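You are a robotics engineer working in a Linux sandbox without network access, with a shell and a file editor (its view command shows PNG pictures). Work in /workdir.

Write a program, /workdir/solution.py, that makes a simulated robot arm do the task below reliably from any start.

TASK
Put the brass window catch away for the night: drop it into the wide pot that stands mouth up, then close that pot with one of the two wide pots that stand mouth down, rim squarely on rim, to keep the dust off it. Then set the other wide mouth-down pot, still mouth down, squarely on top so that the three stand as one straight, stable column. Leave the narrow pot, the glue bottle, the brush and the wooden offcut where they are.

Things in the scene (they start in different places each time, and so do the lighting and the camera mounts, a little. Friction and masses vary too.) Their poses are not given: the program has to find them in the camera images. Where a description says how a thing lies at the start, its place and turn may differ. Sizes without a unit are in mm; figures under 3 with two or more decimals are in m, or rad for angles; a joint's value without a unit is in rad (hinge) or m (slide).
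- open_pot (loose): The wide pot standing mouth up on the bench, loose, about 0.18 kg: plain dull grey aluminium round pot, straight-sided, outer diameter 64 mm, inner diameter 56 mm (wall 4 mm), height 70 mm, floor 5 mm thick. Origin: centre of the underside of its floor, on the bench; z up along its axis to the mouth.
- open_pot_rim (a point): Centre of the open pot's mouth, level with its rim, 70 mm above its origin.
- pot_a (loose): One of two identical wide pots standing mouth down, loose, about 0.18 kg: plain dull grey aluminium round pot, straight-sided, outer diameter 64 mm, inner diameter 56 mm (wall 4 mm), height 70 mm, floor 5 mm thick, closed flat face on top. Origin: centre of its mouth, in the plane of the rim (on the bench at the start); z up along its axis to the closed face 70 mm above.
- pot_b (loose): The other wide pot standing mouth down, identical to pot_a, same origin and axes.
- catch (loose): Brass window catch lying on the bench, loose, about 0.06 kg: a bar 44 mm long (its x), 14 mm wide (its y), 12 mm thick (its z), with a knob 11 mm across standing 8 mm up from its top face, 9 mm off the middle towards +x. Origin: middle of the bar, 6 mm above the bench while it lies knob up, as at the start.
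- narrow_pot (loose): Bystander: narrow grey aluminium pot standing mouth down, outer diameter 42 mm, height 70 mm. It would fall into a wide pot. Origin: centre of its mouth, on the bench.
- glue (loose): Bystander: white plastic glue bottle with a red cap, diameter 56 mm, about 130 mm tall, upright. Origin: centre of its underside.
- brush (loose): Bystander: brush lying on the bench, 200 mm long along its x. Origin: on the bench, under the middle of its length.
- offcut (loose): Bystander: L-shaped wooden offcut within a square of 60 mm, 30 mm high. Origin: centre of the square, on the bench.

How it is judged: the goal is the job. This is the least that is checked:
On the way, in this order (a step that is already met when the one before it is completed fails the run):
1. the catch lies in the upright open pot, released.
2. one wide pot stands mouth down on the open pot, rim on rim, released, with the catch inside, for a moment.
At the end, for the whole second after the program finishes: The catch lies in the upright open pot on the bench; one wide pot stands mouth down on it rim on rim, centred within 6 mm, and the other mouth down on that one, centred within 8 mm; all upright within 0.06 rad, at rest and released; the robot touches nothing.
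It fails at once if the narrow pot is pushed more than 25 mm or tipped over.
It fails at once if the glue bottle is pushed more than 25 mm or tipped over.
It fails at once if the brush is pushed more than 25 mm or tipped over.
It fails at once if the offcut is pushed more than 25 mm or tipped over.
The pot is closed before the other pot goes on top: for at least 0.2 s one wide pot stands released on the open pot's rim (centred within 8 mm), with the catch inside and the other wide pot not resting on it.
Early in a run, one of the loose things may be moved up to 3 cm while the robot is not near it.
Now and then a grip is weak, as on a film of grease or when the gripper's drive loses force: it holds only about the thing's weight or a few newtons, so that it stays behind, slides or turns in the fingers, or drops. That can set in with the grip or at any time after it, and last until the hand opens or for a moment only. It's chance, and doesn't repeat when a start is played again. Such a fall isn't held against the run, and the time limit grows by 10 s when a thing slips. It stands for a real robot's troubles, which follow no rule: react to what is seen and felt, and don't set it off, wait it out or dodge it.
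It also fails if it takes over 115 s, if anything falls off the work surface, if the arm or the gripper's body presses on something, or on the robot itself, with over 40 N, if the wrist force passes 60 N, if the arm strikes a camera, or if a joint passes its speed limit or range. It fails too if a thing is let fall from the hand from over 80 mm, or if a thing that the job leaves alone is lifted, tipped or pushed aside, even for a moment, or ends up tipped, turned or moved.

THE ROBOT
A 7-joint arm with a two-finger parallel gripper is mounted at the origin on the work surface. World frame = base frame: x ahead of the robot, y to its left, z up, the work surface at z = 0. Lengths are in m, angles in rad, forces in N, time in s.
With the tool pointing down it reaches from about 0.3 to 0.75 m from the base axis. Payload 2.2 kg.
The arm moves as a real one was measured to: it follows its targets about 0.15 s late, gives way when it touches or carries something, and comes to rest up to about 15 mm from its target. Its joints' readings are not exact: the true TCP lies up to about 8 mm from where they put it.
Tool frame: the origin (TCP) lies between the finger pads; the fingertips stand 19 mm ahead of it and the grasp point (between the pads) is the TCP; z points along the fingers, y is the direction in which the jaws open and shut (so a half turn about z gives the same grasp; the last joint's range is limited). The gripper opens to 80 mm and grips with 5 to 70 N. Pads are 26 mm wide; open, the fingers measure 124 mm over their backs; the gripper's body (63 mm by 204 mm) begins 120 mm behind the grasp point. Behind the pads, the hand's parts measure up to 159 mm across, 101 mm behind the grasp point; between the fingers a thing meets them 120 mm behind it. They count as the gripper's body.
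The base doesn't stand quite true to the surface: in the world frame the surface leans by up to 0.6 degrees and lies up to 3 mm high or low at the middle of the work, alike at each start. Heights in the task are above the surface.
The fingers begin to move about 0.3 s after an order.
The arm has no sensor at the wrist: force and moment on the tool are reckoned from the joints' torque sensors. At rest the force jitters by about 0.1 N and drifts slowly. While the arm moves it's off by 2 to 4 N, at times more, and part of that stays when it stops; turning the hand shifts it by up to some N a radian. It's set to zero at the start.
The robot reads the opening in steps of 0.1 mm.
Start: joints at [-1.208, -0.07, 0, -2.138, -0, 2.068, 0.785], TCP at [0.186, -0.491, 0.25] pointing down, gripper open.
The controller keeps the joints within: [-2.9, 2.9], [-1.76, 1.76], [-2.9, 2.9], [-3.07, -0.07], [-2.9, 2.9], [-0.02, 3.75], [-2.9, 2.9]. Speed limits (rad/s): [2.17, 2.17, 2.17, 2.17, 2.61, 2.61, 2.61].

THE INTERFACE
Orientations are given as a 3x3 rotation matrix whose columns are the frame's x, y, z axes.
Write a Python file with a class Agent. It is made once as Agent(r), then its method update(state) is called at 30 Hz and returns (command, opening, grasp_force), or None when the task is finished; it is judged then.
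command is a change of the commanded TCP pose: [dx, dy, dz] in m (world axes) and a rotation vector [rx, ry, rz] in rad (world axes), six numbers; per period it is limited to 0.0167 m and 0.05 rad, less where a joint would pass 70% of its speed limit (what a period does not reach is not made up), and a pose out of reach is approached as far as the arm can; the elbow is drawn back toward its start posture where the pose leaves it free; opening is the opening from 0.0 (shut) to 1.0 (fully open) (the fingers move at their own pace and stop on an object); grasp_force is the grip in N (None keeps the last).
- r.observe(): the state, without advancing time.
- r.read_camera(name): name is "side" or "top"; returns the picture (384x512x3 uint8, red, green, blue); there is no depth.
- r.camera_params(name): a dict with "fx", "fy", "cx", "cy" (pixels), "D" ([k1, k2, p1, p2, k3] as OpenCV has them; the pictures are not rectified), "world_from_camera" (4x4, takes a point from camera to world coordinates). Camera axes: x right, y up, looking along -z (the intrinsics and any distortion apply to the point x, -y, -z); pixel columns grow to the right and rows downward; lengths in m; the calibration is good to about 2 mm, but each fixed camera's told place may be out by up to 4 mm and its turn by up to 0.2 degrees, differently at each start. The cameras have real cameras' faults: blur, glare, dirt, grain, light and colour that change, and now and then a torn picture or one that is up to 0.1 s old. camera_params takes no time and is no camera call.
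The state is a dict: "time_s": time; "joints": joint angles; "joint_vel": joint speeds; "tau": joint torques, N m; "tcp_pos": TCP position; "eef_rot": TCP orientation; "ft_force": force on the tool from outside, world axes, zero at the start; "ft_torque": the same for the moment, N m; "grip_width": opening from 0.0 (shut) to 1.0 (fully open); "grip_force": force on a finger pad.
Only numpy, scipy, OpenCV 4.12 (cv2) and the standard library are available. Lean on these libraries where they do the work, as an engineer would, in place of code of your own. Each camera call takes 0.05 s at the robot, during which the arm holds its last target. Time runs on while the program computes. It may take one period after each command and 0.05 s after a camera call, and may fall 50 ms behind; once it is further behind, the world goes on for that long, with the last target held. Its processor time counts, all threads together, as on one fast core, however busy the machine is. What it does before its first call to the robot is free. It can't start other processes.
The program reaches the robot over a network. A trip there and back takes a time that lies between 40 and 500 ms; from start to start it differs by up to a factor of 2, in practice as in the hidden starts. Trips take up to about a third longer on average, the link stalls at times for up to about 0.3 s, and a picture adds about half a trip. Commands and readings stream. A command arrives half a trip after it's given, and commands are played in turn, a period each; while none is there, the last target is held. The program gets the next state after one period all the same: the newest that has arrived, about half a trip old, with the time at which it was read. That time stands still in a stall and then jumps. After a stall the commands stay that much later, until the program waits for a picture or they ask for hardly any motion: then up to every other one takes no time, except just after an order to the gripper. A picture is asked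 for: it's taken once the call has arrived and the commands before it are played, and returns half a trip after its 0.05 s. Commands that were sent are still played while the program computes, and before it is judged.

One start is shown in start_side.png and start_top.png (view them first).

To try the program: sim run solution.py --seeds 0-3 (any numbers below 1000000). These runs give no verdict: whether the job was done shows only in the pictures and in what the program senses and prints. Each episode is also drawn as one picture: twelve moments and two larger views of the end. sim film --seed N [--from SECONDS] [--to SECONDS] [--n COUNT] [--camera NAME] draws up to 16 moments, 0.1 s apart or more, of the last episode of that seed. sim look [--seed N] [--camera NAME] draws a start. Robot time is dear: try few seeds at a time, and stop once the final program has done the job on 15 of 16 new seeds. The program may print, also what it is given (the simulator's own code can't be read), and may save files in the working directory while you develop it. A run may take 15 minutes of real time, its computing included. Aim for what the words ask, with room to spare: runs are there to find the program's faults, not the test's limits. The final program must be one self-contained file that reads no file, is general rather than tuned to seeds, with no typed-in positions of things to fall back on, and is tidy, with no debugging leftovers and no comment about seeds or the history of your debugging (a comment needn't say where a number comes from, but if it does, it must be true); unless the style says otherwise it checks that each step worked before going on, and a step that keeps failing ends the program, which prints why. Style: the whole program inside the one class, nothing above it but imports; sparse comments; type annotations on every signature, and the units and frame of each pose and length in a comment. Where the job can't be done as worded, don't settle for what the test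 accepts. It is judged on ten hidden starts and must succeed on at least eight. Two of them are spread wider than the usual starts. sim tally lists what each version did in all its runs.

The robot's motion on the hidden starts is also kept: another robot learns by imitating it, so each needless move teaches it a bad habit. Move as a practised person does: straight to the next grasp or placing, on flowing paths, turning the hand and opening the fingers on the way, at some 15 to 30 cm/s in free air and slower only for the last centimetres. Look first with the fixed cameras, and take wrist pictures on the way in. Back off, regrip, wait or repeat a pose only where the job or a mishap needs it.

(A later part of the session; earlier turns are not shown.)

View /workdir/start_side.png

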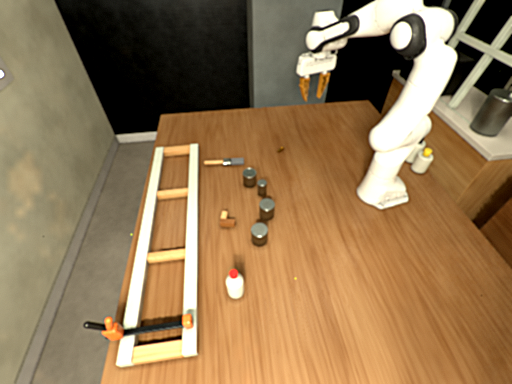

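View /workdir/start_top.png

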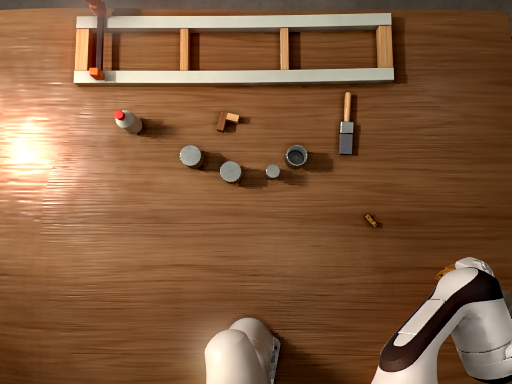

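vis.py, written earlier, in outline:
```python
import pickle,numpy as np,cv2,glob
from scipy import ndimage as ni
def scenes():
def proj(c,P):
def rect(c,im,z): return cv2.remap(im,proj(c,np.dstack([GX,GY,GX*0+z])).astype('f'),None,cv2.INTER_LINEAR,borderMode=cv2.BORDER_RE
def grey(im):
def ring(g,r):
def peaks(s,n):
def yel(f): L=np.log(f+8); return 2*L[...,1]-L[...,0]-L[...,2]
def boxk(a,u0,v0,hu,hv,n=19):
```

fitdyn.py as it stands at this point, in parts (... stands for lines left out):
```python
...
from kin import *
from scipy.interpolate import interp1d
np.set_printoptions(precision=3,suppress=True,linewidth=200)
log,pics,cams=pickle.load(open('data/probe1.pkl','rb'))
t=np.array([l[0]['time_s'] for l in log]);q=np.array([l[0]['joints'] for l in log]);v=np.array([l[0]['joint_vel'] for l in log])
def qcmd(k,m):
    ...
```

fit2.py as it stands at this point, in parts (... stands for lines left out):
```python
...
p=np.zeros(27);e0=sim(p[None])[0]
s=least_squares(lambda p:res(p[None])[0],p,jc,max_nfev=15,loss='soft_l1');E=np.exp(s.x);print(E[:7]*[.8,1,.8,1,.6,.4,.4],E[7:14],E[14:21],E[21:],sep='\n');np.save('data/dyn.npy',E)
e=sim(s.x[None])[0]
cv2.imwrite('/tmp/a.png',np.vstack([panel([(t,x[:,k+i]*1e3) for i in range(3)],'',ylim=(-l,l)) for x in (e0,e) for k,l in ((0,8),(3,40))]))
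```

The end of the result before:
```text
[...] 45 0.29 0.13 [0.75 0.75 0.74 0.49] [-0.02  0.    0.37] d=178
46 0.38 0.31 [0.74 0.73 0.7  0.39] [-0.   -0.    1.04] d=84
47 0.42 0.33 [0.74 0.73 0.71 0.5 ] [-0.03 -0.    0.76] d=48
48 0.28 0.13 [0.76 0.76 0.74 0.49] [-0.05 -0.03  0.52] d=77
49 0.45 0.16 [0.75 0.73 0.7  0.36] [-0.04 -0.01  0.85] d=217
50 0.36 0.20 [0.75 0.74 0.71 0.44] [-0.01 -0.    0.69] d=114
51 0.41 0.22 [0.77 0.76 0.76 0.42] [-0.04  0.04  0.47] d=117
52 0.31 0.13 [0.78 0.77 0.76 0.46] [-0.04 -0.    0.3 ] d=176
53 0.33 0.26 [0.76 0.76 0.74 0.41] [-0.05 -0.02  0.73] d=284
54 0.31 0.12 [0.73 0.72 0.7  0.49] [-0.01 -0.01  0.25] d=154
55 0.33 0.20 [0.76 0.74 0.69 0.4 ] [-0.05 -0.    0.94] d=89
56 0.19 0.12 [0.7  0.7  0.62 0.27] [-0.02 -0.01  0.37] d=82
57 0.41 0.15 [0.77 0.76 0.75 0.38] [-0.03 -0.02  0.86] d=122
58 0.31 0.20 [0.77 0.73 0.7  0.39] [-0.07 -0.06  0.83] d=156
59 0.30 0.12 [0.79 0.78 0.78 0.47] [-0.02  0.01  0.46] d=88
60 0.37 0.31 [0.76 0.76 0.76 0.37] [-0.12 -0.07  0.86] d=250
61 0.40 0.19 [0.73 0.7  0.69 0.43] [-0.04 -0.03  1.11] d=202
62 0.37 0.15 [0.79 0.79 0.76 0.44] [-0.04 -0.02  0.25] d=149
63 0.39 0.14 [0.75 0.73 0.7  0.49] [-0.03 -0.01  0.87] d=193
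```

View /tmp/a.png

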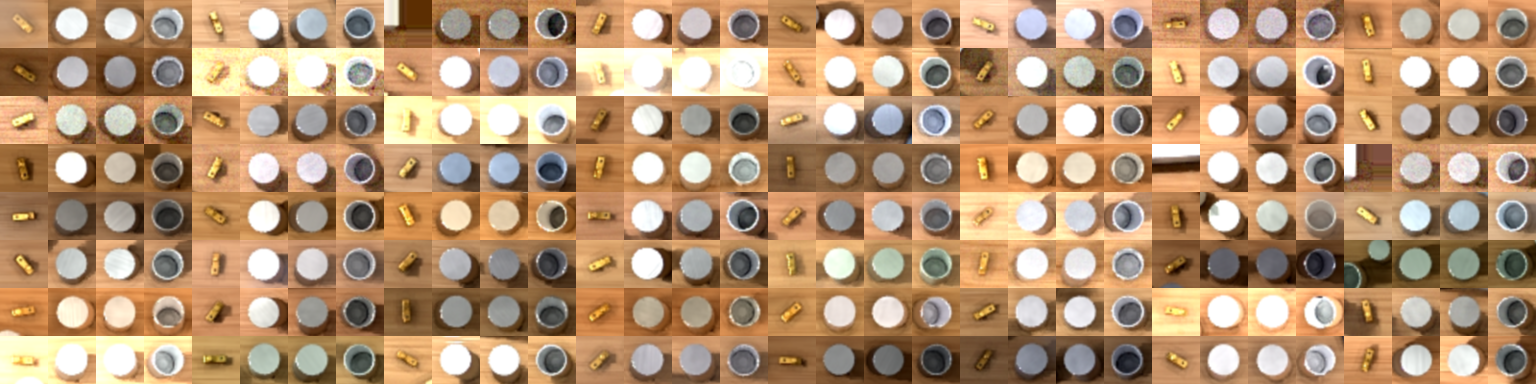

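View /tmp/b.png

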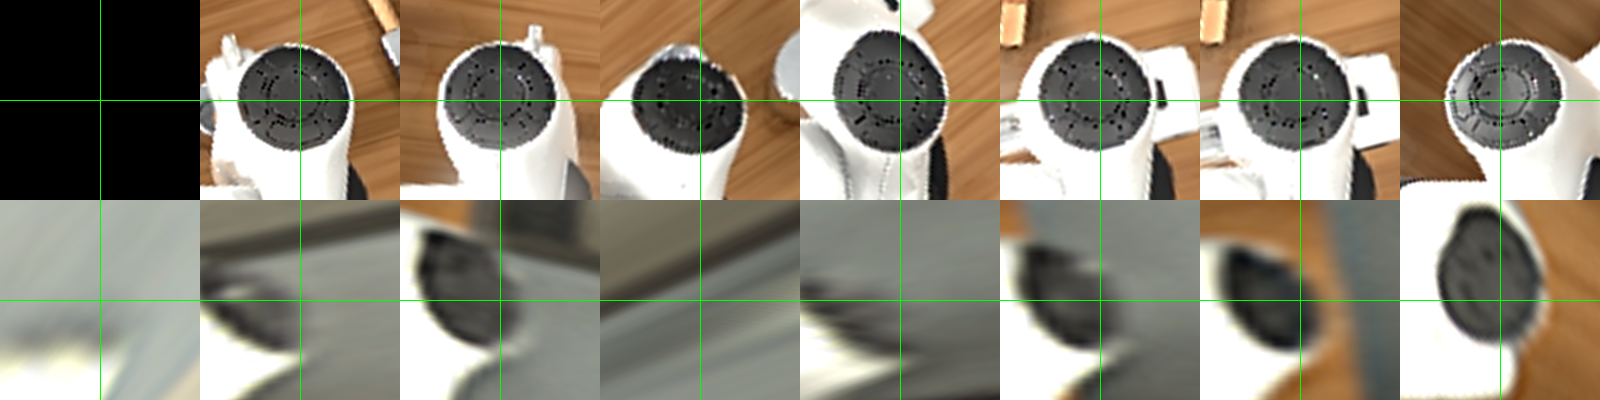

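```bash
cd /workdir; python3 - <<'E'
from vis import *
from kin import *
from scipy.optimize import least_squares
log,pics,cams=pickle.load(open('data/probe1.pkl','rb'));c=cams['top'];T=c['world_from_camera'];K=np.array([[c['fx'],0,c['cx']],[0,c['fy'],c['cy']],[0,0,1]])
data=[]
for p in pics[1:8]:
    F=frames(p['st']['joints']);u=proj(c,F[6,:3,3]-.08*F[6,:3,2]);a=np.arange(60)*np.pi/30;d=np.c_[np.cos(a),np.sin(a)];r=np.arange(10,24,.1)
    P=u+d[:,None]*r[:,None];g=ni.map_coordinates(ni.gaussian_filter(p['top'].mean(2),.7),[P[...,1],P[...,0]]);e=u+d*(r[np.diff(g).argmax(1)]+.05)[:,None]
    n=cv2.undistortPoints(e[:,None],K,c['D'])[:,0];ray=(np.c_[n,np.ones(60)]*[1,-1,-1])@T[:3,:3].T
    data.append(((T[:3,3]-F[5,:3,3])@F[5,:3,:3],ray@F[5,:3,:3]))
def res(x):
    o=[];n=np.array([np.sin(x[3]),np.cos(x[3]),0])
    for k,(c0,ray) in enumerate(data):
        m=x[:3]+[x[5+2*k],0,x[6+2*k]];P=c0+ray*((m-c0)@n/(ray@n))[:,None];o.append(np.linalg.norm(P-m,axis=1)-x[4])
    return np.r_[np.concatenate(o)/.0005,x[5:]/.001]
s=least_squares(res,np.r_[.088,.08,0,.2,.033,np.zeros(14)],loss='cauchy');print(s.x*1e3,np.median(abs(s.fun))*.5)
E
cat > solution.py <<'E'
from collections import Counter, deque
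from collections.abc import Generator, Iterator
from itertools import product
from typing import Any

import cv2
import numpy as np
from scipy import ndimage
from scipy.interpolate import BPoly, interp1d
from scipy.spatial.distance import cdist
from scipy.spatial.transform import Rotation


class Agent:
    """Drops the catch into the open pot, closes that pot and stands the third pot on top.

    Units are m, rad, N and s. Points and lengths are in the world frame unless a comment says
    otherwise; a "height" is above the bench. A "pose" is the TCP's [x, y, z, yaw, pitch, roll]
    in the world frame as the joints read it, with the fingers pointing down at zero angles.

    One Kalman filter holds the places of the things and the errors of joints, cameras and bench.
    A "point map" is a 3 x n matrix that takes the filter's state to a point in the world.
    """

    class Mishap(Exception):
        """A step went wrong and may be tried again."""

    class GiveUp(Exception):
        """The job cannot be finished."""

    DT = 1 / 30
    TRIES = 4
    CAMERAS = ("top", "side")

    # Sizes of the things, m.
    POT_HEIGHT = 0.070
    CATCH_WIDTH = 0.014
    COVERS = ("pot_a", "pot_b")
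    RADIUS = {"open_pot": 0.032, "pot_a": 0.032, "pot_b": 0.032, "narrow_pot": 0.021,
              "glue": 0.028, "catch": 0.016}
    HEIGHT = {"open_pot": 0.070, "pot_a": 0.070, "pot_b": 0.070, "narrow_pot": 0.070,
              "glue": 0.130, "catch": 0.011}

    # Pictures are resampled on level grids: cell size, and middle and half size of the work, m.
    CELL = 0.002
    WORK_MIDDLE = (0.53, 0.0)
    WORK_HALF = (0.25, 0.52)
    LEAST_SCORE = {"open_pot": 0.5, "pot_a": 0.5, "pot_b": 0.5, "narrow_pot": 0.5,
                   "glue": 0.15, "catch": 0.08}

    # Hand, m in the tool frame: full opening, fingertips ahead of the TCP, TCP under a pot's top.
    STROKE = 0.080
    TIP = 0.019
    POT_GRIP_DEPTH = 0.015
    CATCH_OPENING = 0.038
    GRIP_FORCE = 45.0

    # Arm: modified Denavit-Hartenberg rows (a in m, d in m, alpha); the last leads to the TCP.
    LINKS = ((0, 0.333, 0), (0, 0, -np.pi / 2), (0, 0.316, np.pi / 2), (0.0825, 0, np.pi / 2),
             (-0.0825, 0.384, -np.pi / 2), (0, 0, np.pi / 2), (0.088, 0, np.pi / 2),
             (0, 0.2933, 0))
    # Capsules round the arm: link, two ends in that link's frame (m), radius (m).
    CAPSULES = ((0, (0, 0, -0.3), (0, 0, 0), 0.11), (2, (0, 0, -0.3), (0.04, 0, 0), 0.075),
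                (3, (0, 0, -0.06), (0, 0, 0.06), 0.07), (4, (0, 0, -0.36), (0, 0, -0.22), 0.062),
                (4, (0, 0.05, -0.2), (0, 0.085, 0), 0.045), (4, (0, 0.085, 0), (0, 0, 0), 0.054),
                (5, (0, 0, 0), (0.088, 0, 0), 0.05), (6, (0, 0, -0.055), (0, 0, 0.1), 0.05),
                (7, (0, -0.078, -0.15), (0, 0.078, -0.15), 0.038))
    # The dark round cap on the wrist: centre (m) and in-plane axes in its link's frame, radius (m).
    CAP_LINK = 5
    CAP_CENTRE = (0.089, 0.078, 0.0)
    CAP_AXES = ((0.978, -0.208, 0.0), (0.0, 0.0, 1.0))
    CAP_RADIUS = 0.0335

    # Servo model: joint springs (N m/rad), dampers (N m s/rad) and dry friction (N m), and a
    # spring and damper that act at the flange, which lies FLANGE m behind the TCP.
    JOINT_SPRING = (36.0, 22.0, 39.0, 24.0, 52.0, 23.0, 8.2)
    JOINT_DAMPER = (8.6, 6.4, 5.1, 7.3, 6.0, 2.3, 1.05)
    JOINT_FRICTION = (0.84, 0.68, 0.77, 0.84, 1.2, 1.0, 0.53)
    FLANGE_SPRING = (650.0, 650.0, 650.0, 18.0, 18.0, 18.0)
    FLANGE_DAMPER = (37.0, 37.0, 37.0, 2.4, 2.4, 2.4)
    FLANGE = 0.1863
    LAG = 0.13
    POT_WEIGHT = 1.8
    CATCH_WEIGHT = 0.6

    # TCP speeds (m/s), acceleration (m/s^2) and turn rate (rad/s).
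    FAST, NEAR, SLOW, CREEP = 0.28, 0.13, 0.06, 0.022
    ACCEL = 0.65
    TURN_RATE = 1.2

    def __init__(self, r: Any) -> None:
        self.robot = r
        self.bar_kernels = [self._bar_kernel(yaw) for yaw in np.arange(12) * np.pi / 12]
        self.params = {cam: r.camera_params(cam) for cam in self.CAMERAS}
        self.state = r.observe()

        angles = Rotation.from_matrix(self.state["eef_rot"] * [1, -1, -1]).as_euler("ZYX")
        self.pose = np.r_[self.state["tcp_pos"], angles]  # where the hand is meant to be
        self.recent = deque([self.pose], maxlen=18)
        self.sent = (self.pose[:3], self._rotation(self.pose))
        self.friction = np.zeros(7)  # share of each joint's friction that is being pushed against
        self.lead = np.zeros(6)  # command minus pose, [m, rad] in world axes
        self.trim = np.zeros(6)  # its integral part
        self.opening = self.STROKE  # m
        self.held: str | None = None
        self.load = 0.0  # N

        camera = [0.0025] * 3 + [0.002] * 3
        spreads = {"joints": [0.0035] * 7, "top": camera, "side": camera,
                   "bench": [0.002, 0.005, 0.005], "held": [0.0] * 3,
                   **{name: [0.0] * 2 for name in self.RADIUS}, "one": [0.0]}
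        ends = np.cumsum([len(spread) for spread in spreads.values()])
        self.slot = {key: slice(end - len(spreads[key]), end) for key, end in zip(spreads, ends)}
        self.cov = np.diag(np.concatenate(list(spreads.values())) ** 2)
        self.x = np.eye(ends[-1])[-1]

        self.pictures: dict[str, dict[str, np.ndarray]] = {}
        self.top: dict[str, float] = {}  # height of the top of each thing whose place is known
        self.measured: set[tuple[str, str]] = set()
        self.column = ["open_pot"]
        self.catch_yaw = 0.0
        self.catch_stowed = False
        self.job = self._job()

    def update(self, state: dict[str, Any]) -> tuple[np.ndarray, float, float] | None:
        self.state = state
        try:
            next(self.job)
        except StopIteration:
            return None
        except self.GiveUp as reason:
            print(f"Giving up: {reason}")
            return None
        return self._servo(), self.opening / self.STROKE, self.GRIP_FORCE

    # ---- The job ----

    def _job(self) -> Iterator[None]:
        self._survey()
        tries: Counter[str] = Counter()
        while step := self._next_step():
            name, reason = step
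            tries[name] += 1
            if tries[name] > self.TRIES:
                raise self.GiveUp(f"{reason} after {self.TRIES} tries")
            try:
                yield from self._stow_catch() if name == "catch" else self._stack(name)
            except self.Mishap as mishap:
                print(f"Recovering: {mishap}")
                yield from self._recover(name)
        print("Done: the catch is shut in and the column stands.")

    def _next_step(self) -> tuple[str, str] | None:
        """The thing to move next, and why."""
        if not self.catch_stowed:
            return "catch", "the catch is not in the pot"
        if self._askew():
            return self.column[-1], f"{self.column[-1]} does not stand squarely"
        free = [name for name in self.COVERS if name not in self.column]
        if not free:
            return None
        ways = [np.linalg.norm(self._place(name) - self._place("open_pot")) for name in free]
        name = free[int(np.argmin(ways))]
        return name, f"{name} is not on the column"

    def _askew(self) -> bool:
        if len(self.column) < 2:
            return False
        lower, upper = (self.x[self.slot[name]] for name in self.column[-2:])
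        return bool(np.linalg.norm(upper - lower) > (0.004 if len(self.column) == 2 else 0.005))

    def _stow_catch(self) -> Iterator[None]:
        self.opening = self.CATCH_OPENING
        grasp = self._catch_grasp()
        cameras = [cam for cam in self.CAMERAS if (cam, "catch") in self.measured]
        yield from self._travel(self._vantage(self._above(grasp), self._place("catch"), cameras))
        yield from self._look()
        self._require("catch", "open_pot")
        grasp = self._catch_grasp()
        yield from self._travel(grasp, touch=0.007)
        self._learn_bench(self._hand_points(self.state["eef_rot"], self.opening)[:, 2].min())
        self.pose = self.pose + [0, 0, 0.0015, 0, 0, 0]
        yield from self._grip("catch")

        # The fingertips stop 14 mm inside the mouth, where they still have room to open.
        tcp = self._place("open_pot") + [0, 0, self.TIP - 0.014]
        yaw = self._jaw_yaw("open_pot", tcp, self.pose[3], 0.0)
        blocked = yield from self._travel(self._reach(tcp, (yaw, 0, 0)), feel=0.022)
        if not blocked:
            yield from self._wait(0.25)
        yield from self._release(self.CATCH_WIDTH + 0.008)
        self.catch_stowed = True
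        self._loosen("open_pot", 0.0015)

    def _stack(self, name: str) -> Iterator[None]:
        base = [pot for pot in self.column if pot != name][-1]
        view = self._place(base) - self._eye("side")
        show = np.arctan2(view[1], view[0])  # the yaw that shows the pot between the fingers
        self.opening = self.opening if self._in_mouth() else self.STROKE
        tcp = self._place(name) - [0, 0, self.POT_GRIP_DEPTH]
        grasp = self._reach(tcp, (self._jaw_yaw(name, tcp, show, 2.0), 0, 0))
        if (yield from self._travel(grasp, feel=0.04, opening=self.STROKE)):
            raise self.Mishap(f"a finger met something beside {name}")
        yield from self._wait(0.15)
        yield from self._grip(name)

        tcp = self._place(base) + [0, 0, self.POT_HEIGHT - self.POT_GRIP_DEPTH]
        yaw = self._jaw_yaw(base, tcp, show, 20.0)
        yield from self._travel(self._seat(base, yaw) + [0, 0, 0.02, 0, 0, 0])
        yield from self._set_down(base, yaw)
        rim = self._held_map(self.POT_HEIGHT)
        self._put(name, rim @ self.x, self.top[base] + self.POT_HEIGHT)
        self._equate((self._thing_map(name, self.top[base]) - rim)[:2], 0.0015)
        yield from self._release(self.STROKE)
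        self.column.append(name)
        if len(self.column) == 3:
            yield from self._travel(self._vantage(self._above(self.pose), self._place(name), ["top"]))
            yield from self._look()
            self._require(name)

    def _set_down(self, base: str, yaw: float) -> Iterator[None]:
        """Lines the held pot up over base by sight and lowers it until it bears."""
        self._loosen("held", (0.0005, 0.0, 0.0007))
        before = self.x.copy(), self.cov.copy()
        yield from self._look(track=False)
        for attempt in range(self.TRIES):
            if attempt:
                yield from self._follow(np.linspace(self.pose, self.pose + [0, 0, 0.01, 0, 0, 0]))
            seat = self._seat(base, yaw)
            share = np.linspace(0, 1, 40)[:, None]
            way = seat + (self.pose - seat) * (1 - share) ** [4, 4, 1, 1, 1, 1]
            yield from self._touch_down(way, np.full(len(way), self.SLOW), 0.008)
            gap = self._held_map(self.POT_HEIGHT) - self._thing_map(base, self.top[base])
            if abs(gap[2] @ self.x) > 0.0045:
                # It has slid in the fingers, which the side camera takes for a shift.
                self.x, self.cov = before[0].copy(), before[1].copy()
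                self._loosen("held", (0.002, 0.0, 0.02))
                self._equate(gap[2:], 0.001)
                yield from self._look(track=False)
            else:
                self._equate(gap[2:], 0.001)
            if np.linalg.norm(gap[:2] @ self.x) < 0.0025:
                return

    def _grip(self, name: str) -> Iterator[None]:
        """Shuts the fingers on a thing and checks the scene while they close."""
        self.opening = 0.0
        self.recent = deque([self.pose], maxlen=self.recent.maxlen)
        yield from self._look(skip=name)
        self._require(self.column[-1])
        if name != "catch" and not self.catch_stowed:
            raise self.Mishap("the catch is not in the pot")
        if name not in self.column and self._askew():
            raise self.Mishap("the lid does not stand squarely")
        widths = deque([np.inf], maxlen=3)
        for _ in range(45):
            widths.append(self._width())
            if self.state["grip_force"] > 0.3 and np.ptp(widths) < 0.0003:
                break
            yield
        expected = self.CATCH_WIDTH if name == "catch" else 2 * self.RADIUS[name]
        if abs(self._width() - expected) > 0.004:
            raise self.Mishap(f"the fingers shut to {self._width() * 1000:.0f} mm on {name}")
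        if name != "catch":
            # The jaws centre the pot; across them and along the fingers it stays where it stood.
            self._loosen("held", (0.05, 0.0, 0.05))
            gap = self._held_map(0.0) - self._thing_map(name, self.top[name])
            self._equate(self.state["eef_rot"].T[[0, 2]] @ gap, 0.0006)
        if name in self.column:
            self.column.remove(name)
        del self.top[name]
        self.held = name
        self.load = self.CATCH_WEIGHT if name == "catch" else self.POT_WEIGHT

    def _release(self, opening: float) -> Iterator[None]:
        """Opens the fingers to opening, m."""
        self.held, self.load, self.opening = None, 0.0, opening
        start = self._width()
        for _ in range(60):
            if self._width() > min(start + 0.002, opening - 0.002):
                return
            yield
        raise self.GiveUp("the fingers do not open")

    def _recover(self, name: str) -> Iterator[None]:
        """Lets go, draws back until the top camera sees the spot and finds what has gone astray."""
        if self.held and not self._lost():
            raise self.GiveUp(f"{self.held} cannot be put down safely")
        spot = np.r_[self.state["tcp_pos"][:2], 0.03]
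        wide = self.CATCH_OPENING if name == "catch" else self.STROKE
        if self.held is None and not self._in_mouth():
            yield from self._release(wide)
        self.held, self.load = None, 0.0
        for margin in (0.07, 0.16, 0.3):
            above = self._above(self.pose)
            above[2], above[4:] = max(above[2], 0.19), 0.0
            yield from self._travel(self._vantage(above, spot, ["top"], margin), opening=wide)
            yield from self._look()
            missing = self._search()
            if not missing:
                return
        raise self.GiveUp(f"{' and '.join(missing)} fell over or cannot be seen")

    def _require(self, *names: str) -> None:
        for name in names:
            if name not in self.top:
                raise self.Mishap(f"{name} is not where it was")

    def _width(self) -> float:
        """Gap between the pads, m."""
        return self.state["grip_width"] * self.STROKE

    def _lost(self) -> bool:
        return self.held is not None and self._width() < (0.008 if self.held == "catch" else 0.055)

    def _in_mouth(self) -> bool:
        """Whether the fingertips are inside the open pot."""
        offset = np.linalg.norm(self.pose[:2] - self.x[self.slot["open_pot"]])
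        return bool(offset < 0.025 and self.pose[2] < self.POT_HEIGHT + self.TIP + 0.01)

    # ---- Choosing poses ----

    def _reach(self, tcp: np.ndarray, angles: Any) -> np.ndarray:
        """The pose that brings the true TCP to the point tcp, with angles (yaw, pitch, roll)."""
        pose = np.r_[tcp, angles]
        frames = self._frames(self._joints_for(pose))
        pose[:3] -= self._jacobian(frames, tcp)[:3] @ self.x[self.slot["joints"]]
        return pose

    def _seat(self, base: str, yaw: float) -> np.ndarray:
        """The pose at which the held pot stands squarely on base."""
        offset = self._rotation(np.r_[0, 0, 0, yaw, 0, 0]).apply(self.x[self.slot["held"]])
        top = self._thing_map(base, self.top[base]) @ self.x + [0, 0, self.POT_HEIGHT]
        return self._reach(top - offset, (yaw, 0, 0))

    def _yaw_allowed(self, yaw: np.ndarray, point: np.ndarray) -> np.ndarray:
        turn = yaw - np.arctan2(point[1], point[0])
        return (turn > -1.9) & (turn < 3.4)

    def _jaw_yaw(self, name: str, tcp: np.ndarray, wish: float, weight: float) -> float:
        """A yaw at the point tcp that clears name's neighbours, turns little and is near wish."""
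        yaws = self.pose[3] + np.arange(-36, 37) * np.pi / 36
        yaws = yaws[self._yaw_allowed(yaws, tcp)]
        turns = self._rotation(np.outer(yaws, np.eye(6)[3])).as_matrix()
        room = self._room(tcp + self._hand_points(turns, self.STROKE), name)
        cost = (np.abs(yaws - self.pose[3]) + weight * np.sin(yaws - wish) ** 2
                + (np.maximum(0.018 - room, 0) / 0.003) ** 2)
        return float(yaws[np.argmin(cost)])

    def _catch_grasp(self) -> np.ndarray:
        """The pose with the fingertips on the bench astride the catch, leaning only if cramped."""
        centre = self._thing_map("catch", 0.0) @ self.x
        yaws = self.catch_yaw + np.pi * np.arange(-2, 3)
        options = np.array(list(product(yaws[self._yaw_allowed(yaws, centre)],
                                        (0, -0.2, 0.2, -0.4, 0.4), (0, -0.2, 0.2, -0.4, 0.4),
                                        (0, -0.12, 0.12, -0.24, 0.24), (0, -0.005, 0.005))))
        yaw, skew, pitch, roll, shift = options.T  # shift: m along the tool's y
        poses = np.c_[np.tile(centre, (len(options), 1)), yaw + skew, pitch, roll]
        turns = self._rotation(poses).as_matrix()
        hand = self._hand_points(turns, self.CATCH_OPENING)
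        poses[:, :2] += turns[:, :2, 1] * shift[:, None] - turns[:, :2, 2] * (self.TIP - 0.005)
        poses[:, 2] -= hand[..., 2].min(axis=1)
        hand = hand + poses[:, None, :3]
        room = self._room(hand, "catch")
        cells = (hand[..., :2] - centre[:2]) / self.CELL + 50
        loose = ndimage.map_coordinates(self._clutter_distance(centre, 50 * self.CELL),
                                        np.moveaxis(cells, -1, 0), order=0, mode="nearest")
        loose = np.where(hand[..., 2] - centre[2] < 0.036, loose, np.inf).min(axis=1)
        cost = (0.3 * np.abs(yaw + skew - self.pose[3]) + (skew / 0.25) ** 2 + (pitch / 0.3) ** 2
                + (roll / 0.15) ** 2 + (shift / 0.005) ** 2
                + (np.maximum(0.014 - room, 0) / 0.003) ** 2
                + (np.maximum(0.01 - loose, 0) / 0.004) ** 2
                + 100 * ~self._yaw_allowed(yaw + skew, centre))
        best = poses[np.argmin(cost)]
        return self._reach(best[:3], best[3:])

    def _hand_points(self, turns: np.ndarray, opening: float) -> np.ndarray:
        """Points on the wedge-shaped fingers and under the body, from the TCP in world axes."""
        fingers = [(x, side * (opening / 2 + share * min(0.004 + 0.48 * up, 0.04)), self.TIP - up)
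                   for x, side, share, up in product((-0.013, 0.013), (-1, 1), (0, 1),
                                                     np.arange(12) * 0.011)]
        body = product((-0.03, 0.0, 0.03), np.linspace(-0.102, 0.102, 9), (-0.12,))
        return np.array([*fingers, *body]) @ np.swapaxes(turns, -1, -2)

    def _room(self, points: np.ndarray, skip: str) -> np.ndarray:
        """Least distance from each set of points to the standing things other than skip."""
        room = np.full(points.shape[:-2], np.inf)
        for name in self.top.keys() - {skip, "catch"}:
            offset = points - self._place(name)
            beside = np.linalg.norm(offset[..., :2], axis=-1) - self.RADIUS[name]
            room = np.minimum(room, np.maximum(beside, offset[..., 2]).min(axis=-1))
        return room

    def _safe_z(self, points: np.ndarray) -> np.ndarray:
        """Lowest z at which the TCP may pass over each point, given what the hand holds."""
        hang = self.POT_HEIGHT - self.POT_GRIP_DEPTH if self.held in self.COVERS else self.TIP
        heights = np.full(points.shape[:-1], 0.035)
        for name, top in self.top.items():
            distance = np.linalg.norm(points[..., :2] - self.x[self.slot[name]], axis=-1)
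            heights = np.maximum(heights, top - 2 * np.maximum(distance - self.RADIUS[name] - 0.07, 0))
        return heights + hang + 0.015

    def _above(self, pose: np.ndarray) -> np.ndarray:
        """The pose drawn back along the fingers until it is clear of everything."""
        axis = self._rotation(pose).apply([0, 0, 1])
        rise = max(float(self._safe_z(pose[:3])) - pose[2], 0.0)
        return pose + np.r_[axis * rise / axis[2], 0, 0, 0]

    def _vantage(self, pose: np.ndarray, point: np.ndarray, cameras: list[str],
                 margin: float = 0.04) -> np.ndarray:
        """The least detour from pose that lets one of the cameras see margin m around point."""
        steps = [(0.0, 0.0)] + list(product((0.05, 0.09, 0.13, 0.18, 0.25, 0.35, 0.5, 0.7),
                                            np.arange(12) * np.pi / 6))
        poses = np.array([pose + [far * np.cos(a), far * np.sin(a), 0, 0, 0, 0] for far, a in steps])
        poses[:, 2] = np.maximum(poses[:, 2], self._safe_z(poses[:, :3]))
        span = np.linalg.norm(poses[:, :2], axis=1)
        usable = (span > 0.33) & (span < 0.7) & (poses[:, 0] > 0.15)
        usable[0] = True
        poses = poses[usable]
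        bearing = np.arctan2(poses[:, 1], poses[:, 0])
        poses[:, 3] = np.clip(poses[:, 3], bearing - 1.9, bearing + 3.4)
        detours = cdist(poses[:, :2], [pose[:2], self.pose[:2]]) @ [1.3, 1.0]
        poses = poses[np.argsort(detours)]
        gaps = []
        for option in poses:
            frames = self._frames(self._joints_for(option))
            gaps.append(max(self._arm_gap(cam, point, frames) for cam in cameras or self.CAMERAS))
            if gaps[-1] > margin:
                break
        return poses[np.argmax(gaps)]

    # ---- Moving ----

    def _travel(self, goal: np.ndarray, feel: float = 0.0, touch: float = 0.0,
                opening: float | None = None) -> Generator[None, None, bool]:
        """Goes out, over and in to the pose goal on one curve, and tells if it was blocked.

        It feels its way over the last feel m, or creeps from touch m short of goal until it
        bears. The fingers go to opening, m, once they are clear.
        """
        start, end = self._above(self.pose), self._above(goal)
        share = np.linspace(0, 1, 120)
        span = np.linalg.norm(end[:2] - start[:2])
        rising = start[2] > self.pose[2] or end[2] > start[2]
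        for bulge in min(0.25 * span, 0.05) + np.arange(25) * 0.01:
            crest = max(start[2], end[2]) + bulge
            knots = np.array([start, start, end, end])
            knots[1:3, 2] = crest if rising else np.maximum(knots[1:3, 2], end[2] + bulge)
            arc = BPoly(knots[:, None], [0, 1])(share)
            if np.all(arc[10:-10, 2] > self._safe_z(arc[10:-10, :3]) - 0.003):
                break
        out, into = np.linspace(self.pose, start, 40), np.linspace(end, goal, 60)
        way = np.vstack([out, arc, into])
        limits = np.full(len(way), self.FAST)
        if start[2] > self.pose[2]:
            limits[:40][out[:, 2] < self.pose[2] + 0.035] = self.NEAR
        limits[-60:] = np.where(into[:, 2] < goal[2] + feel, self.SLOW, self.NEAR)
        self._loosen("joints", 0.0004)
        if touch:
            yield from self._touch_down(way, limits, touch)
            return True
        return (yield from self._follow(way, limits, feel, opening))

    def _touch_down(self, way: np.ndarray, limits: np.ndarray, creep: float) -> Iterator[None]:
        """Follows the poses in way, creeping over the last creep m and on down until it bears."""
        to_go = np.linalg.norm(way[:, :3] - way[-1, :3], axis=1)
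        limits = np.r_[np.where(to_go < creep, self.CREEP, limits), np.full(20, self.CREEP)]
        way = np.vstack([way, np.linspace(way[-1], way[-1] - [0, 0, 0.028, 0, 0, 0], 20)])
        if not (yield from self._follow(way, limits, creep + 0.045)):
            raise self.Mishap("nothing was felt under the hand")

    def _follow(self, way: np.ndarray, limits: np.ndarray | float = SLOW, feel: float = 0.0,
                opening: float | None = None) -> Generator[None, None, bool]:
        """Plays the poses in way within limits, m/s; True if it touches in the last feel m."""
        steps = np.diff(way, axis=0)
        steps[:, 3:] *= self.FAST / self.TURN_RATE
        lengths = np.linalg.norm([np.linalg.norm(steps[:, :3], axis=1),
                                  np.linalg.norm(steps[:, 3:], axis=1)], ord=4, axis=0) + 1e-9
        along = np.r_[0, np.cumsum(lengths)]
        limits = np.r_[0, np.broadcast_to(limits, len(way))[1:-1], 0]
        speeds = np.sqrt(np.min(limits ** 2 + 2 * self.ACCEL * np.abs(along - along[:, None]), axis=1))
        times = np.r_[0, np.cumsum(2 * lengths / (speeds[1:] + speeds[:-1]))]
        ticks = np.clip(np.arange(-1, times[-1] / self.DT + 3) * self.DT, 0, times[-1])
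        poses = ndimage.uniform_filter1d(interp1d(times, way, axis=0)(ticks), 5, axis=0, mode="nearest")

        forces = deque([self.state["ft_force"]], maxlen=30)
        for pose, done in zip(poses, np.interp(ticks, times, along)):
            if self._lost():
                raise self.Mishap(f"{self.held} slipped out of the fingers")
            push = self.state["ft_force"] - np.median(forces, axis=0)
            forces.append(self.state["ft_force"])
            if along[-1] - done < feel and push[2] > 4.5:
                self.pose = np.r_[self.pose[:2], self.state["tcp_pos"][2], self.pose[3:]]
                return True
            if np.linalg.norm([*push[:2], max(push[2], 0)]) > 18:
                self.pose = np.r_[self.state["tcp_pos"], self.pose[3:]]
                raise self.Mishap("the hand ran into something")
            if opening is not None and not self._in_mouth():
                self.opening = opening
            self.pose = pose
            yield
        return False

    def _wait(self, seconds: float) -> Iterator[None]:
        for _ in range(round(seconds / self.DT)):
            if self._lost():
                raise self.Mishap(f"{self.held} slipped out of the fingers")
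            yield

    def _servo(self) -> np.ndarray:
        """The command that keeps the hand at self.pose despite friction, drag and load."""
        frames = self._frames(self.state["joints"])
        tool = self._jacobian(frames, frames[7, :3, 3])
        flange = self._jacobian(frames, frames[7, :3, 3] - self.FLANGE * frames[7, :3, 2])
        spring = np.diag(self.JOINT_SPRING) + flange.T * self.FLANGE_SPRING @ flange
        damper = np.diag(self.JOINT_DAMPER) + flange.T * self.FLANGE_DAMPER @ flange
        inverse = np.linalg.pinv(tool)
        turn = self._rotation(self.pose)
        last = self.recent[-1]
        step = np.r_[self.pose[:3] - last[:3], (turn * self._rotation(last).inv()).as_rotvec()]
        self.recent.append(self.pose)

        # Readings come late, so errors count only along axes that have been nearly still.
        error = np.r_[self.pose[:3] - self.state["tcp_pos"],
                      (turn * Rotation.from_matrix(self.state["eef_rot"]).inv()).as_rotvec()]
        swing = np.ptp(self.recent, axis=0)
        still = [swing[:2].max() < 0.002, swing[2] < 0.001, swing[3:].max() < 0.005]
        error *= np.repeat(still, [2, 1, 3]) * still[0] * (self.opening > 0 or self.held is not None)
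        bound = np.repeat([0.006, 0.08], 3)
        self.trim = np.clip(self.trim + 0.6 * self.DT * error, -bound, bound)
        self.friction = np.clip(self.friction + inverse @ (step + 1.0 * self.DT * error) / 0.002, -1, 1)

        torque = (0.9 * self.friction * self.JOINT_FRICTION + damper @ inverse @ step / self.DT
                  + tool[2] * self.load)
        lead = tool @ np.linalg.solve(spring, torque) - self.LAG * step / self.DT + self.trim
        self.lead += 0.4 * (lead - self.lead)
        shift = self.pose[:3] + self.lead[:3] - self.sent[0]
        twist = (Rotation.from_rotvec(self.lead[3:]) * turn * self.sent[1].inv()).as_rotvec()
        shift /= max(1.0, np.linalg.norm(shift) / 0.014)
        twist /= max(1.0, np.linalg.norm(twist) / 0.046)
        self.sent = (self.sent[0] + shift, Rotation.from_rotvec(twist) * self.sent[1])
        return np.r_[shift, twist]

    # ---- Kinematics ----

    @staticmethod
    def _rotation(pose: np.ndarray) -> Rotation:
        return Rotation.from_euler("ZYX", pose[..., 3:] + [0, 0, np.pi])

    def _frames(self, joints: np.ndarray) -> np.ndarray:
        """World-from-link transforms of the seven links and the tool."""
        frames = [np.eye(4)]
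        for (a, d, alpha), angle in zip(self.LINKS, [*joints, -np.pi / 4]):
            c, s, ca, sa = np.cos(angle), np.sin(angle), np.cos(alpha), np.sin(alpha)
            frames.append(frames[-1] @ np.array([[c, -s, 0, a], [s * ca, c * ca, -sa, -sa * d],
                                                 [s * sa, c * sa, ca, ca * d], [0, 0, 0, 1]]))
        return np.array(frames[1:])

    @staticmethod
    def _jacobian(frames: np.ndarray, point: np.ndarray) -> np.ndarray:
        axes = frames[:7, :3, 2]
        return np.vstack([np.cross(axes, point - frames[:7, :3, 3]).T, axes.T])

    def _joints_for(self, pose: np.ndarray) -> np.ndarray:
        bearing = np.arctan2(pose[1], pose[0])
        joints = np.array([bearing, 0.2, 0, -2.2, 0, 2.4, np.pi / 4 + bearing - pose[3]])
        turn = self._rotation(pose).as_matrix()
        for _ in range(4):
            frames = self._frames(joints)
            error = np.r_[pose[:3] - frames[7, :3, 3], cv2.Rodrigues(turn @ frames[7, :3, :3].T)[0][:, 0]]
            joints += np.linalg.lstsq(self._jacobian(frames, frames[7, :3, 3]), error)[0]
        return joints

    # ---- The filter ----

    def _thing_map(self, name: str, height: float) -> np.ndarray:
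        """Point map of the point on a thing's axis at a height."""
        x, y = self.x[self.slot[name]] - self.WORK_MIDDLE
        rows = np.zeros((3, len(self.x)))
        rows[:2, self.slot[name]] = np.eye(2)
        rows[:, self.slot["bench"]] = [[0, -height, 0], [0, 0, -height], [1, x, y]]
        rows[2, -1] = height
        return rows

    def _arm_map(self, link: int, local: Any) -> np.ndarray:
        """Point map of the point local, m in a link's frame, at the present joint readings."""
        frames = self._frames(self.state["joints"])
        rows = np.zeros((3, len(self.x)))
        rows[:, -1] = frames[link, :3] @ np.r_[local, 1]
        rows[:, self.slot["joints"]] = self._jacobian(frames, rows[:, -1])[:3] * (np.arange(7) <= link)
        return rows

    def _held_map(self, depth: float) -> np.ndarray:
        """Point map of the point on the held pot's axis depth m under its top."""
        rows = self._arm_map(7, (0, 0, depth))
        rows[:, self.slot["held"]] = self.state["eef_rot"]
        return rows

    def _place(self, name: str) -> np.ndarray:
        """The middle of a thing's top."""
        return self._thing_map(name, self.top[name]) @ self.x

    def _put(self, name: str, point: np.ndarray, top: float) -> None:
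        """Starts a thing afresh near point, with its top at the height top."""
        slot = self.slot[name]
        self.x[slot], self.top[name] = point[:2], top
        self.cov[slot], self.cov[:, slot] = 0.0, 0.0
        self._loosen(name, 0.03)

    def _loosen(self, key: str, spread: Any) -> None:
        """Adds uncertainty, m or rad, to a part of the state."""
        index = np.r_[self.slot[key]]
        self.cov[index, index] += np.square(spread)
        self.measured -= {(cam, key) for cam in self.CAMERAS}

    def _fuse(self, rows: np.ndarray, miss: np.ndarray, spread: float, gate: float = np.inf) -> bool:
        """Kalman update; refuses a miss, m, of more than gate standard deviations."""
        weight = np.linalg.inv(rows @ self.cov @ rows.T + spread ** 2 * np.eye(len(rows)))
        if miss @ weight @ miss > gate ** 2:
            return False
        gain = self.cov @ rows.T @ weight
        self.x = self.x + gain @ miss
        self.cov = self.cov - gain @ rows @ self.cov
        self.cov = (self.cov + self.cov.T) / 2
        return True

    def _equate(self, gap: np.ndarray, spread: float) -> None:
        """Takes in that the rows of gap are zero to within spread, m."""
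        self._fuse(gap, -gap @ self.x, spread)

    def _learn_bench(self, tip: float) -> None:
        """Takes in that the fingertips, tip m from the TCP along z, touch the bench at the catch."""
        gap = self._arm_map(7, (0, 0, 0)) - self._thing_map("catch", -tip)
        if gap[2] @ self.x > 0.01:
            raise self.Mishap("a finger came down on something at the catch")
        self._equate(gap[2:], 0.001)

    def _sight(self, cam: str, rows: np.ndarray, seen: np.ndarray, spread: float) -> bool:
        """Takes in that a camera sees a point map on its ray through seen, to within spread, m."""
        ray = seen - self._eye(cam)
        across = np.linalg.svd(ray[None])[2][1:]
        miss = across @ (seen - rows @ self.x)
        rows = rows.copy()
        rows[:, self.slot[cam]] = np.c_[np.eye(3), np.cross(np.eye(3), ray).T]
        return self._fuse(across @ rows, miss, spread, gate=4.0)

    # ---- Looking ----

    def _survey(self) -> None:
        """Finds everything while the arm is still out of the way."""
        for _ in range(2 * self.TRIES):
            self.top.clear()
            for cam in self.CAMERAS:
                self._photograph(cam)
            missing = [name for name in ("glue", "open_pot", *self.COVERS, "narrow_pot", "catch")
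                       if not self._find(name)]
            if not missing:
                break
        else:
            raise self.GiveUp(f"{' and '.join(missing)} cannot be seen")
        hollow = max(("open_pot", *self.COVERS), key=self._hollowness)
        order = np.arange(len(self.x))
        order[self.slot[hollow]] = np.r_[self.slot["open_pot"]]
        order[self.slot["open_pot"]] = np.r_[self.slot[hollow]]
        self.x, self.cov = self.x[order], self.cov[np.ix_(order, order)]

    def _look(self, track: bool = True, skip: str = "") -> Iterator[None]:
        """Takes both pictures and updates the hand, then the things or else the held pot."""
        yield from self._wait(0.13)
        self._photograph("top")
        self._sight_wrist()
        self._photograph("side")
        if not track:
            self._sight_held()
            return
        for name in [name for name in self.top if name != skip and name not in self.column[:-1]]:
            self._track(name)
        if self.catch_stowed and len(self.column) == 1 and not self._catch_in_pot():
            self.catch_stowed = not self._find("catch", least=0.18)

    def _search(self) -> list[str]:
        """Looks for the things whose place is not known, and names those it cannot find."""
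        while len(self.column) > 1 and self.column[-1] not in self.top:
            self.column.pop()
            self._track(self.column[-1])
        for name in self.COVERS:
            base = self.column[-1]
            if name not in self.top and base in self.top and self._find(name, base):
                self.column.append(name)
        if not self.catch_stowed and "catch" not in self.top:
            self.catch_stowed = self._catch_in_pot()
        wanted = [name for name in self.RADIUS if name != "catch" or not self.catch_stowed]
        for name in wanted:
            if name not in self.top and self._find(name):
                if name in self.COVERS and self._hollowness(name) > 0.3:
                    del self.top[name]
        return [name for name in wanted if name not in (*self.top, "glue", "narrow_pot")]

    def _find(self, name: str, base: str = "", least: float = 0.0) -> bool:
        """Searches the whole bench for a thing, or the top of the pot base."""
        top = self.HEIGHT[name] + self.top.get(base, 0.0)
        centre = np.r_[self.x[self.slot[base]] if base else self.WORK_MIDDLE, top]
        half = (0.03, 0.03) if base else self.WORK_HALF
        points = self._grid(centre, half)[::3, ::3]
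        least = least or self.LEAST_SCORE[name]
        scores = []
        for cam in self.CAMERAS:
            score = cv2.dilate(self._score(cam, name, centre, half), np.ones((7, 7)))[::3, ::3]
            likely = score > 0.5 * least
            score[likely] *= self._in_view(cam, points[likely], name, 0.01)
            scores.append(score)
        total = np.sum(scores, axis=0) + 0.5 * scores[0]
        for other in self.top.keys() - set(self.column if base else ()):
            apart = np.linalg.norm(points[..., :2] - self.x[self.slot[other]], axis=-1)
            total[apart < self.RADIUS[name] + self.RADIUS[other] - 0.012] = -np.inf
        best = np.unravel_index(np.argmax(total), total.shape)
        if (min if base else max)(score[best] for score in scores) < least:
            return False
        self._put(name, points[best], top)
        for cam, (seen, score) in self._sightings(name, 0.016).items():
            self._measure(cam, name, seen, score)
        return True

    def _track(self, name: str) -> None:
        """Follows a thing that may have been moved, and forgets it if it has plainly gone."""
        least = self.LEAST_SCORE[name]
        sightings = self._sightings(name, 0.008)
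        trusted = [cam for cam in sightings if (cam, name) in self.measured] or list(sightings)
        if not trusted:
            return
        slack = {"top": 0.003, "side": 0.006}
        if not any(sightings[cam][1] > least and
                   np.linalg.norm(sightings[cam][0] - self._place(name)) < slack[cam] for cam in trusted):
            wider = self._sightings(name, 0.04)
            found = [wider[cam][0] for cam in trusted if wider[cam][1] > least]
            if not found:
                if "top" in trusted:
                    del self.top[name]
                return
            if np.linalg.norm(found[0] - self._place(name)) > 0.004:
                self._put(name, found[0], self.top[name])
                sightings = self._sightings(name, 0.008)
        for cam, (seen, score) in sightings.items():
            self._measure(cam, name, seen, score)

    def _sightings(self, name: str, half: float) -> dict[str, tuple[np.ndarray, float]]:
        """Best point and score within half m of a thing, for each camera with a clear view."""
        centre = self._place(name)
        return {cam: self._peak(self._score(cam, name, centre, (half, half)), centre)
                for cam in self.CAMERAS if self._in_view(cam, centre, name, self.RADIUS[name])}

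    def _measure(self, cam: str, name: str, seen: np.ndarray, score: float) -> None:
        # A second picture of an unmoved thing repeats the first one's error, so it is left out.
        if score < self.LEAST_SCORE[name] or (cam, name) in self.measured:
            return
        spread = {"glue": 0.003, "catch": 0.0015}.get(name, 0.0005 if score > 0.62 else 0.001)
        if not self._sight(cam, self._thing_map(name, self.top[name]), seen,
                           spread * (1 if cam == "top" else 2)):
            return
        if name == "catch" and ("top", name) not in self.measured:
            fits = self._bar_scores(cam, seen, (0.0, 0.0)).ravel()
            self.catch_yaw = float(-np.angle(np.fft.fft(fits)[1]) / 2)
        self.measured.add((cam, name))

    def _sight_wrist(self) -> None:
        frames = self._frames(self.state["joints"])
        rows = self._arm_map(self.CAP_LINK, self.CAP_CENTRE)
        centre, axes = rows @ self.x, self.CAP_AXES @ frames[self.CAP_LINK, :3, :3].T
        score = self._disc_score("top", "dark", centre, (0.016, 0.016), self.CAP_RADIUS, axes)
        seen, score = self._peak(score, centre, axes)
        speed = np.linalg.norm(rows[:, self.slot["joints"]] @ self.state["joint_vel"])
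        if score > 0.4:
            self._sight("top", rows, seen, 0.0007 + 0.05 * speed)

    def _sight_held(self) -> None:
        rows = self._held_map(0.0)
        centre = rows @ self.x
        seen, score = self._peak(self._score("side", self.held, centre, (0.02, 0.04)), centre)
        if score > 0.45 and not self._sight("side", rows, seen, 0.001 if score > 0.6 else 0.002):
            self._loosen("held", (0.002, 0.0, 0.02))
            self._sight("side", rows, seen, 0.0015)

    def _hollowness(self, name: str) -> float:
        """How much darker a pot is inside than at its rim."""
        centre, half = self._place(name), (0.032, 0.032)
        radii = np.linalg.norm(self._grid(centre, half) - centre, axis=-1)
        total = 0.0
        for cam, weight in zip(self.CAMERAS, (1.0, 0.3)):
            dark = self._view(cam, "dark", centre, half)
            inside = np.percentile(cv2.GaussianBlur(dark, (0, 0), 1.0)[radii < 0.024], 80)
            total += weight * (inside - dark[np.abs(radii - 0.028) < 0.002].mean())
        return float(total)

    def _catch_in_pot(self) -> bool:
        """Whether the top camera sees brass inside the open pot."""
        if "open_pot" not in self.top:
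            return False
        centre, half = self._place("open_pot"), (0.03, 0.03)
        inside = np.linalg.norm(self._grid(centre, half) - centre, axis=-1) < 0.025
        grey = cv2.GaussianBlur(self._view("top", "grey", centre, half), (0, 0), 1.0)[inside]
        return bool(self._in_view("top", centre, "open_pot", 0.02)
                    and np.percentile(grey, 80) - np.percentile(grey, 4) > 0.25)

    def _in_view(self, cam: str, points: np.ndarray, skip: str, margin: float) -> np.ndarray:
        """Whether points are hidden neither by the arm, with margin m, nor by things but skip."""
        clear = self._arm_gap(cam, points, self._frames(self.state["joints"])) > margin
        rays = self._eye(cam) - points
        for name in self.top.keys() - {skip, "catch"}:
            offset = self._place(name) - points
            nearest = np.sum(offset[..., :2] * rays[..., :2], axis=-1) / np.sum(rays[..., :2] ** 2, axis=-1)
            nearest = np.clip(nearest, 0, offset[..., 2] / rays[..., 2])
            apart = np.linalg.norm((offset - nearest[..., None] * rays)[..., :2], axis=-1)
            clear &= (apart > self.RADIUS[name] + 0.005) | (offset[..., 2] < 0.02)
        return clear

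    def _arm_gap(self, cam: str, points: np.ndarray, frames: np.ndarray) -> np.ndarray:
        """How far points lie outside the arm's outline as a camera sees it, m at their range."""
        eye = self._eye(cam)
        balls = np.vstack([np.linspace(a, b, 5) @ frames[link, :3, :3].T + frames[link, :3, 3] - eye
                           for link, a, b, _ in self.CAPSULES])
        radii = np.repeat([capsule[3] for capsule in self.CAPSULES], 5)
        ranges, depths = np.linalg.norm(points - eye, axis=-1), np.linalg.norm(balls, axis=1)
        angles = np.arccos(np.clip((points - eye) @ balls.T / depths / ranges[..., None], -1, 1))
        return ranges * np.min(angles - radii / depths, axis=-1)

    # ---- Pictures ----

    def _photograph(self, cam: str) -> None:
        """Takes a picture and keeps colour ratios, which shadow and exposure hardly change."""
        picture = self.robot.read_camera(cam)
        self.state = self.robot.observe()
        small = cv2.resize(picture, None, fx=0.25, fy=0.25, interpolation=cv2.INTER_AREA)
        bench = cv2.resize(cv2.medianBlur(small, 13), picture.shape[1::-1]).astype(np.float32)
        smooth = cv2.GaussianBlur(picture.astype(np.float32), (0, 0), 0.8)
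        red, green, blue = cv2.split(cv2.log(smooth + 6))
        more_red, more_green, more_blue = cv2.split(cv2.log((smooth + 10) / (bench + 10)))
        yellow = 2 * more_green - more_red - more_blue
        self.pictures[cam] = {
            "grey": blue - red, "dark": -green, "red": np.minimum(-yellow, more_red - more_green),
            "brass": np.clip(more_green - more_blue - np.maximum(more_red - more_green, 0), 0, 0.6),
            "odd": np.maximum(np.maximum(more_green, more_blue - more_red) / 0.28,
                              (more_red - more_green) / 0.13)}

    def _eye(self, cam: str) -> np.ndarray:
        """Where a camera is told to be."""
        return np.asarray(self.params[cam]["world_from_camera"])[:3, 3]

    def _grid(self, centre: np.ndarray, half: Any) -> np.ndarray:
        """The points of a level grid reaching half = (x, y) m either side of centre."""
        rows, cols = np.rint(np.divide(half, self.CELL)).astype(int)
        cells = np.mgrid[-rows:rows + 1, -cols:cols + 1, 0:1][..., 0]
        return centre + self.CELL * np.moveaxis(cells, 0, -1)

    def _view(self, cam: str, channel: str, centre: np.ndarray, half: Any,
              axes: np.ndarray = np.eye(3)[:2]) -> np.ndarray:
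        """A picture resampled on the grid reaching half m either side of centre along two axes."""
        lens, error = self.params[cam], self.x[self.slot[cam]]
        rows, cols = np.rint(np.divide(half, self.CELL)).astype(int)
        corner = centre - self.CELL * (rows * axes[0] + cols * axes[1]) - self._eye(cam)
        plane = cv2.Rodrigues(error[3:])[0] @ np.c_[self.CELL * axes[1], self.CELL * axes[0], corner]
        plane[:, 2] += error[:3]
        plane = (np.asarray(lens["world_from_camera"])[:3, :3] * [1, -1, -1]).T @ plane
        matrix = np.array([[lens["fx"], 0, lens["cx"]], [0, lens["fy"], lens["cy"]], [0, 0, 1]])
        maps = cv2.initUndistortRectifyMap(matrix, np.asarray(lens["D"]), np.linalg.inv(plane), np.eye(3),
                                           (2 * cols + 1, 2 * rows + 1), cv2.CV_32FC1)
        return cv2.remap(self.pictures[cam][channel], *maps, cv2.INTER_LINEAR,
                         borderMode=cv2.BORDER_REPLICATE)

    def _score(self, cam: str, name: str, centre: np.ndarray, half: Any) -> np.ndarray:
        """How much each point of the grid (centre, half m) looks like the top of a thing."""
        if name == "catch":
            return self._bar_scores(cam, centre, half).max(axis=0)
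        if name == "glue":
            red = self._view(cam, "red", centre, np.add(half, 8 * self.CELL))
            return cv2.GaussianBlur(red, (0, 0), 3.0)[8:-8, 8:-8]
        return self._disc_score(cam, "grey", centre, half, self.RADIUS[name])

    def _disc_score(self, cam: str, channel: str, centre: np.ndarray, half: Any, radius: float,
                    axes: np.ndarray = np.eye(3)[:2]) -> np.ndarray:
        """For each grid point, how well a channel rises inwards all round a circle of radius m."""
        pad = 22
        patch = self._view(cam, channel, centre, np.add(half, (pad + 20) * self.CELL), axes)
        slope = np.dstack([cv2.Sobel(patch, -1, 0, 1), cv2.Sobel(patch, -1, 1, 0)])
        size = cv2.magnitude(*cv2.split(slope))
        slope /= (size + 1.5 * cv2.blur(size, (61, 61)) + 0.01)[..., None]
        cells = np.dstack(np.mgrid[-pad:pad + 1, -pad:pad + 1])
        radii = np.linalg.norm(cells, axis=-1, keepdims=True) + 1e-6
        ring = np.exp(-0.5 * ((radii - radius / self.CELL) / 0.9) ** 2)
        kernel = (-cells / radii * ring / ring.sum()).astype(np.float32)
        return cv2.matchTemplate(slope[20:-20, 20:-20], kernel, cv2.TM_CCORR)

    def _bar_kernel(self, yaw: float) -> np.ndarray:
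        """Mean over the catch's outline less the mean over a band round it."""
        local = np.abs(self._grid(np.zeros(3), (0.036, 0.036)) @ Rotation.from_euler("z", yaw).as_matrix())
        outside = np.maximum(local[..., 0] - 0.022, local[..., 1] - self.CATCH_WIDTH / 2)
        bar = np.clip(0.5 - outside / self.CELL, 0, 1)
        band = np.clip(2.5 - np.abs(outside - 0.007) / self.CELL, 0, 1)
        return (bar / bar.sum() - band / band.sum()).astype(np.float32)

    def _bar_scores(self, cam: str, centre: np.ndarray, half: Any) -> np.ndarray:
        """The catch's score on the grid (centre, half m), for each of its turns."""
        patch = self._view(cam, "brass", centre, np.add(half, 0.036))
        return np.array([cv2.matchTemplate(patch, kernel, cv2.TM_CCORR) for kernel in self.bar_kernels])

    def _peak(self, score: np.ndarray, centre: np.ndarray,
              axes: np.ndarray = np.eye(3)[:2]) -> tuple[np.ndarray, float]:
        """The point at which the scores on a grid round centre peak, and the best score."""
        best = float(score.max())
        excess = np.maximum(score - best + 0.15 * abs(best) + 1e-6, 0)
        labels = ndimage.label(excess)[0]
        cell = ndimage.center_of_mass(excess * (labels == labels.flat[score.argmax()]))
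        return centre + self.CELL * (cell - (np.array(score.shape) - 1) / 2) @ axes, best

    def _clutter_distance(self, centre: np.ndarray, half: float) -> np.ndarray:
        """Distance, m, to low things such as brush and offcut on a grid half m round the catch."""
        centre = centre + [0, 0, 0.02]
        points = self._grid(centre, (half, half))
        odd = self._view("top", "odd", centre, (half, half)) > 1
        odd &= np.linalg.norm(points - centre, axis=-1) > 0.026
        odd[odd] = self._in_view("top", points[odd], "catch", 0.01)
        odd = ndimage.binary_opening(odd, np.ones((5, 5)))
        return self.CELL * cv2.distanceTransform(np.uint8(~odd), cv2.DIST_L2, 5)
E
cat > offline.py <<'E'
from vis import *
from solution import Agent
import time
class R:
    def __init__(s,c,p): s.c,s.p=c,p
    def camera_params(s,n): return s.c[n]
    def observe(s): return s.p['st']
    def read_camera(s,n): return s.p[n]
def check(sc):
  tiles=[]
  for s,c,p in sc:
    a=Agent(R(c,p));t=time.process_time();a._survey();t=time.process_time()-t
    t2=time.process_time();g=a._catch_grasp();t2=time.process_time()-t2
    print(s,'%.2f %.2f'%(t,t2),'hollow',np.array([a._hollowness(n) for n in ('open_pot',*a.COVERS)]),'grasp',g[3:],'%.2f'%a.catch_yaw)
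    print('    ',*['%s:'%n[-5:]+'/'.join('%.2f(%.1f,%.1f)'%(v[1],*(v[0]-a._place(n))[:2]*1e3) for k,v in a._sightings(n,.01).items()) for n in a.top])
    t=[]
    for n in c:
        r=rect(c[n],p[n],.011);q=a._place('catch');im=cv2.resize(cv2.getRectSubPix(r,(100,100),((.48-q[1])/S,(.8-q[0])/S)),None,fx=2,fy=2)
        d=np.array([-np.sin(a.catch_yaw),-np.cos(a.catch_yaw)])
        for k in(-1,1): cv2.line(im,(100+k*26*d).astype(int),(100+k*50*d).astype(int),(0,255,0))
        if n=='top': im[cv2.Canny(cv2.resize(np.uint8(a._clutter_distance(q-[0,0,.011],.1)[::-1,::-1]==0)*255,(200,200)),50,100)>0]=(0,0,255)
        t.append(im)
    tiles.append(np.hstack(t))
  while len(tiles)%4: tiles.append(tiles[0]*0)
  cv2.imwrite('/tmp/a.png',np.vstack([np.hstack(tiles[i:i+4]) for i in range(0,len(tiles),4)])[...,::-1])
if __name__=='__main__':
    cv2.setNumThreads(1);check(scenes())
    log,pics,cams=pickle.load(open('data/probe1.pkl','rb'));o=[]
    for k in (1,3,4,7):
      a=Agent(R(cams,pics[k]));t=[]
      for n in cams:
        r=rect(cams[n],pics[k][n],.07);m=a._in_view(n,np.dstack([GX,GY,GX*0+.07]),'',0);r[cv2.Canny(np.uint8(m)*255,50,100)>0]=(0,255,0);t.append(r)
      o.append(np.vstack(t))
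    cv2.imwrite('/tmp/b.png',np.hstack(o)[...,::-1])
E
OPENBLAS_NUM_THREADS=1 python3 offline.py
```

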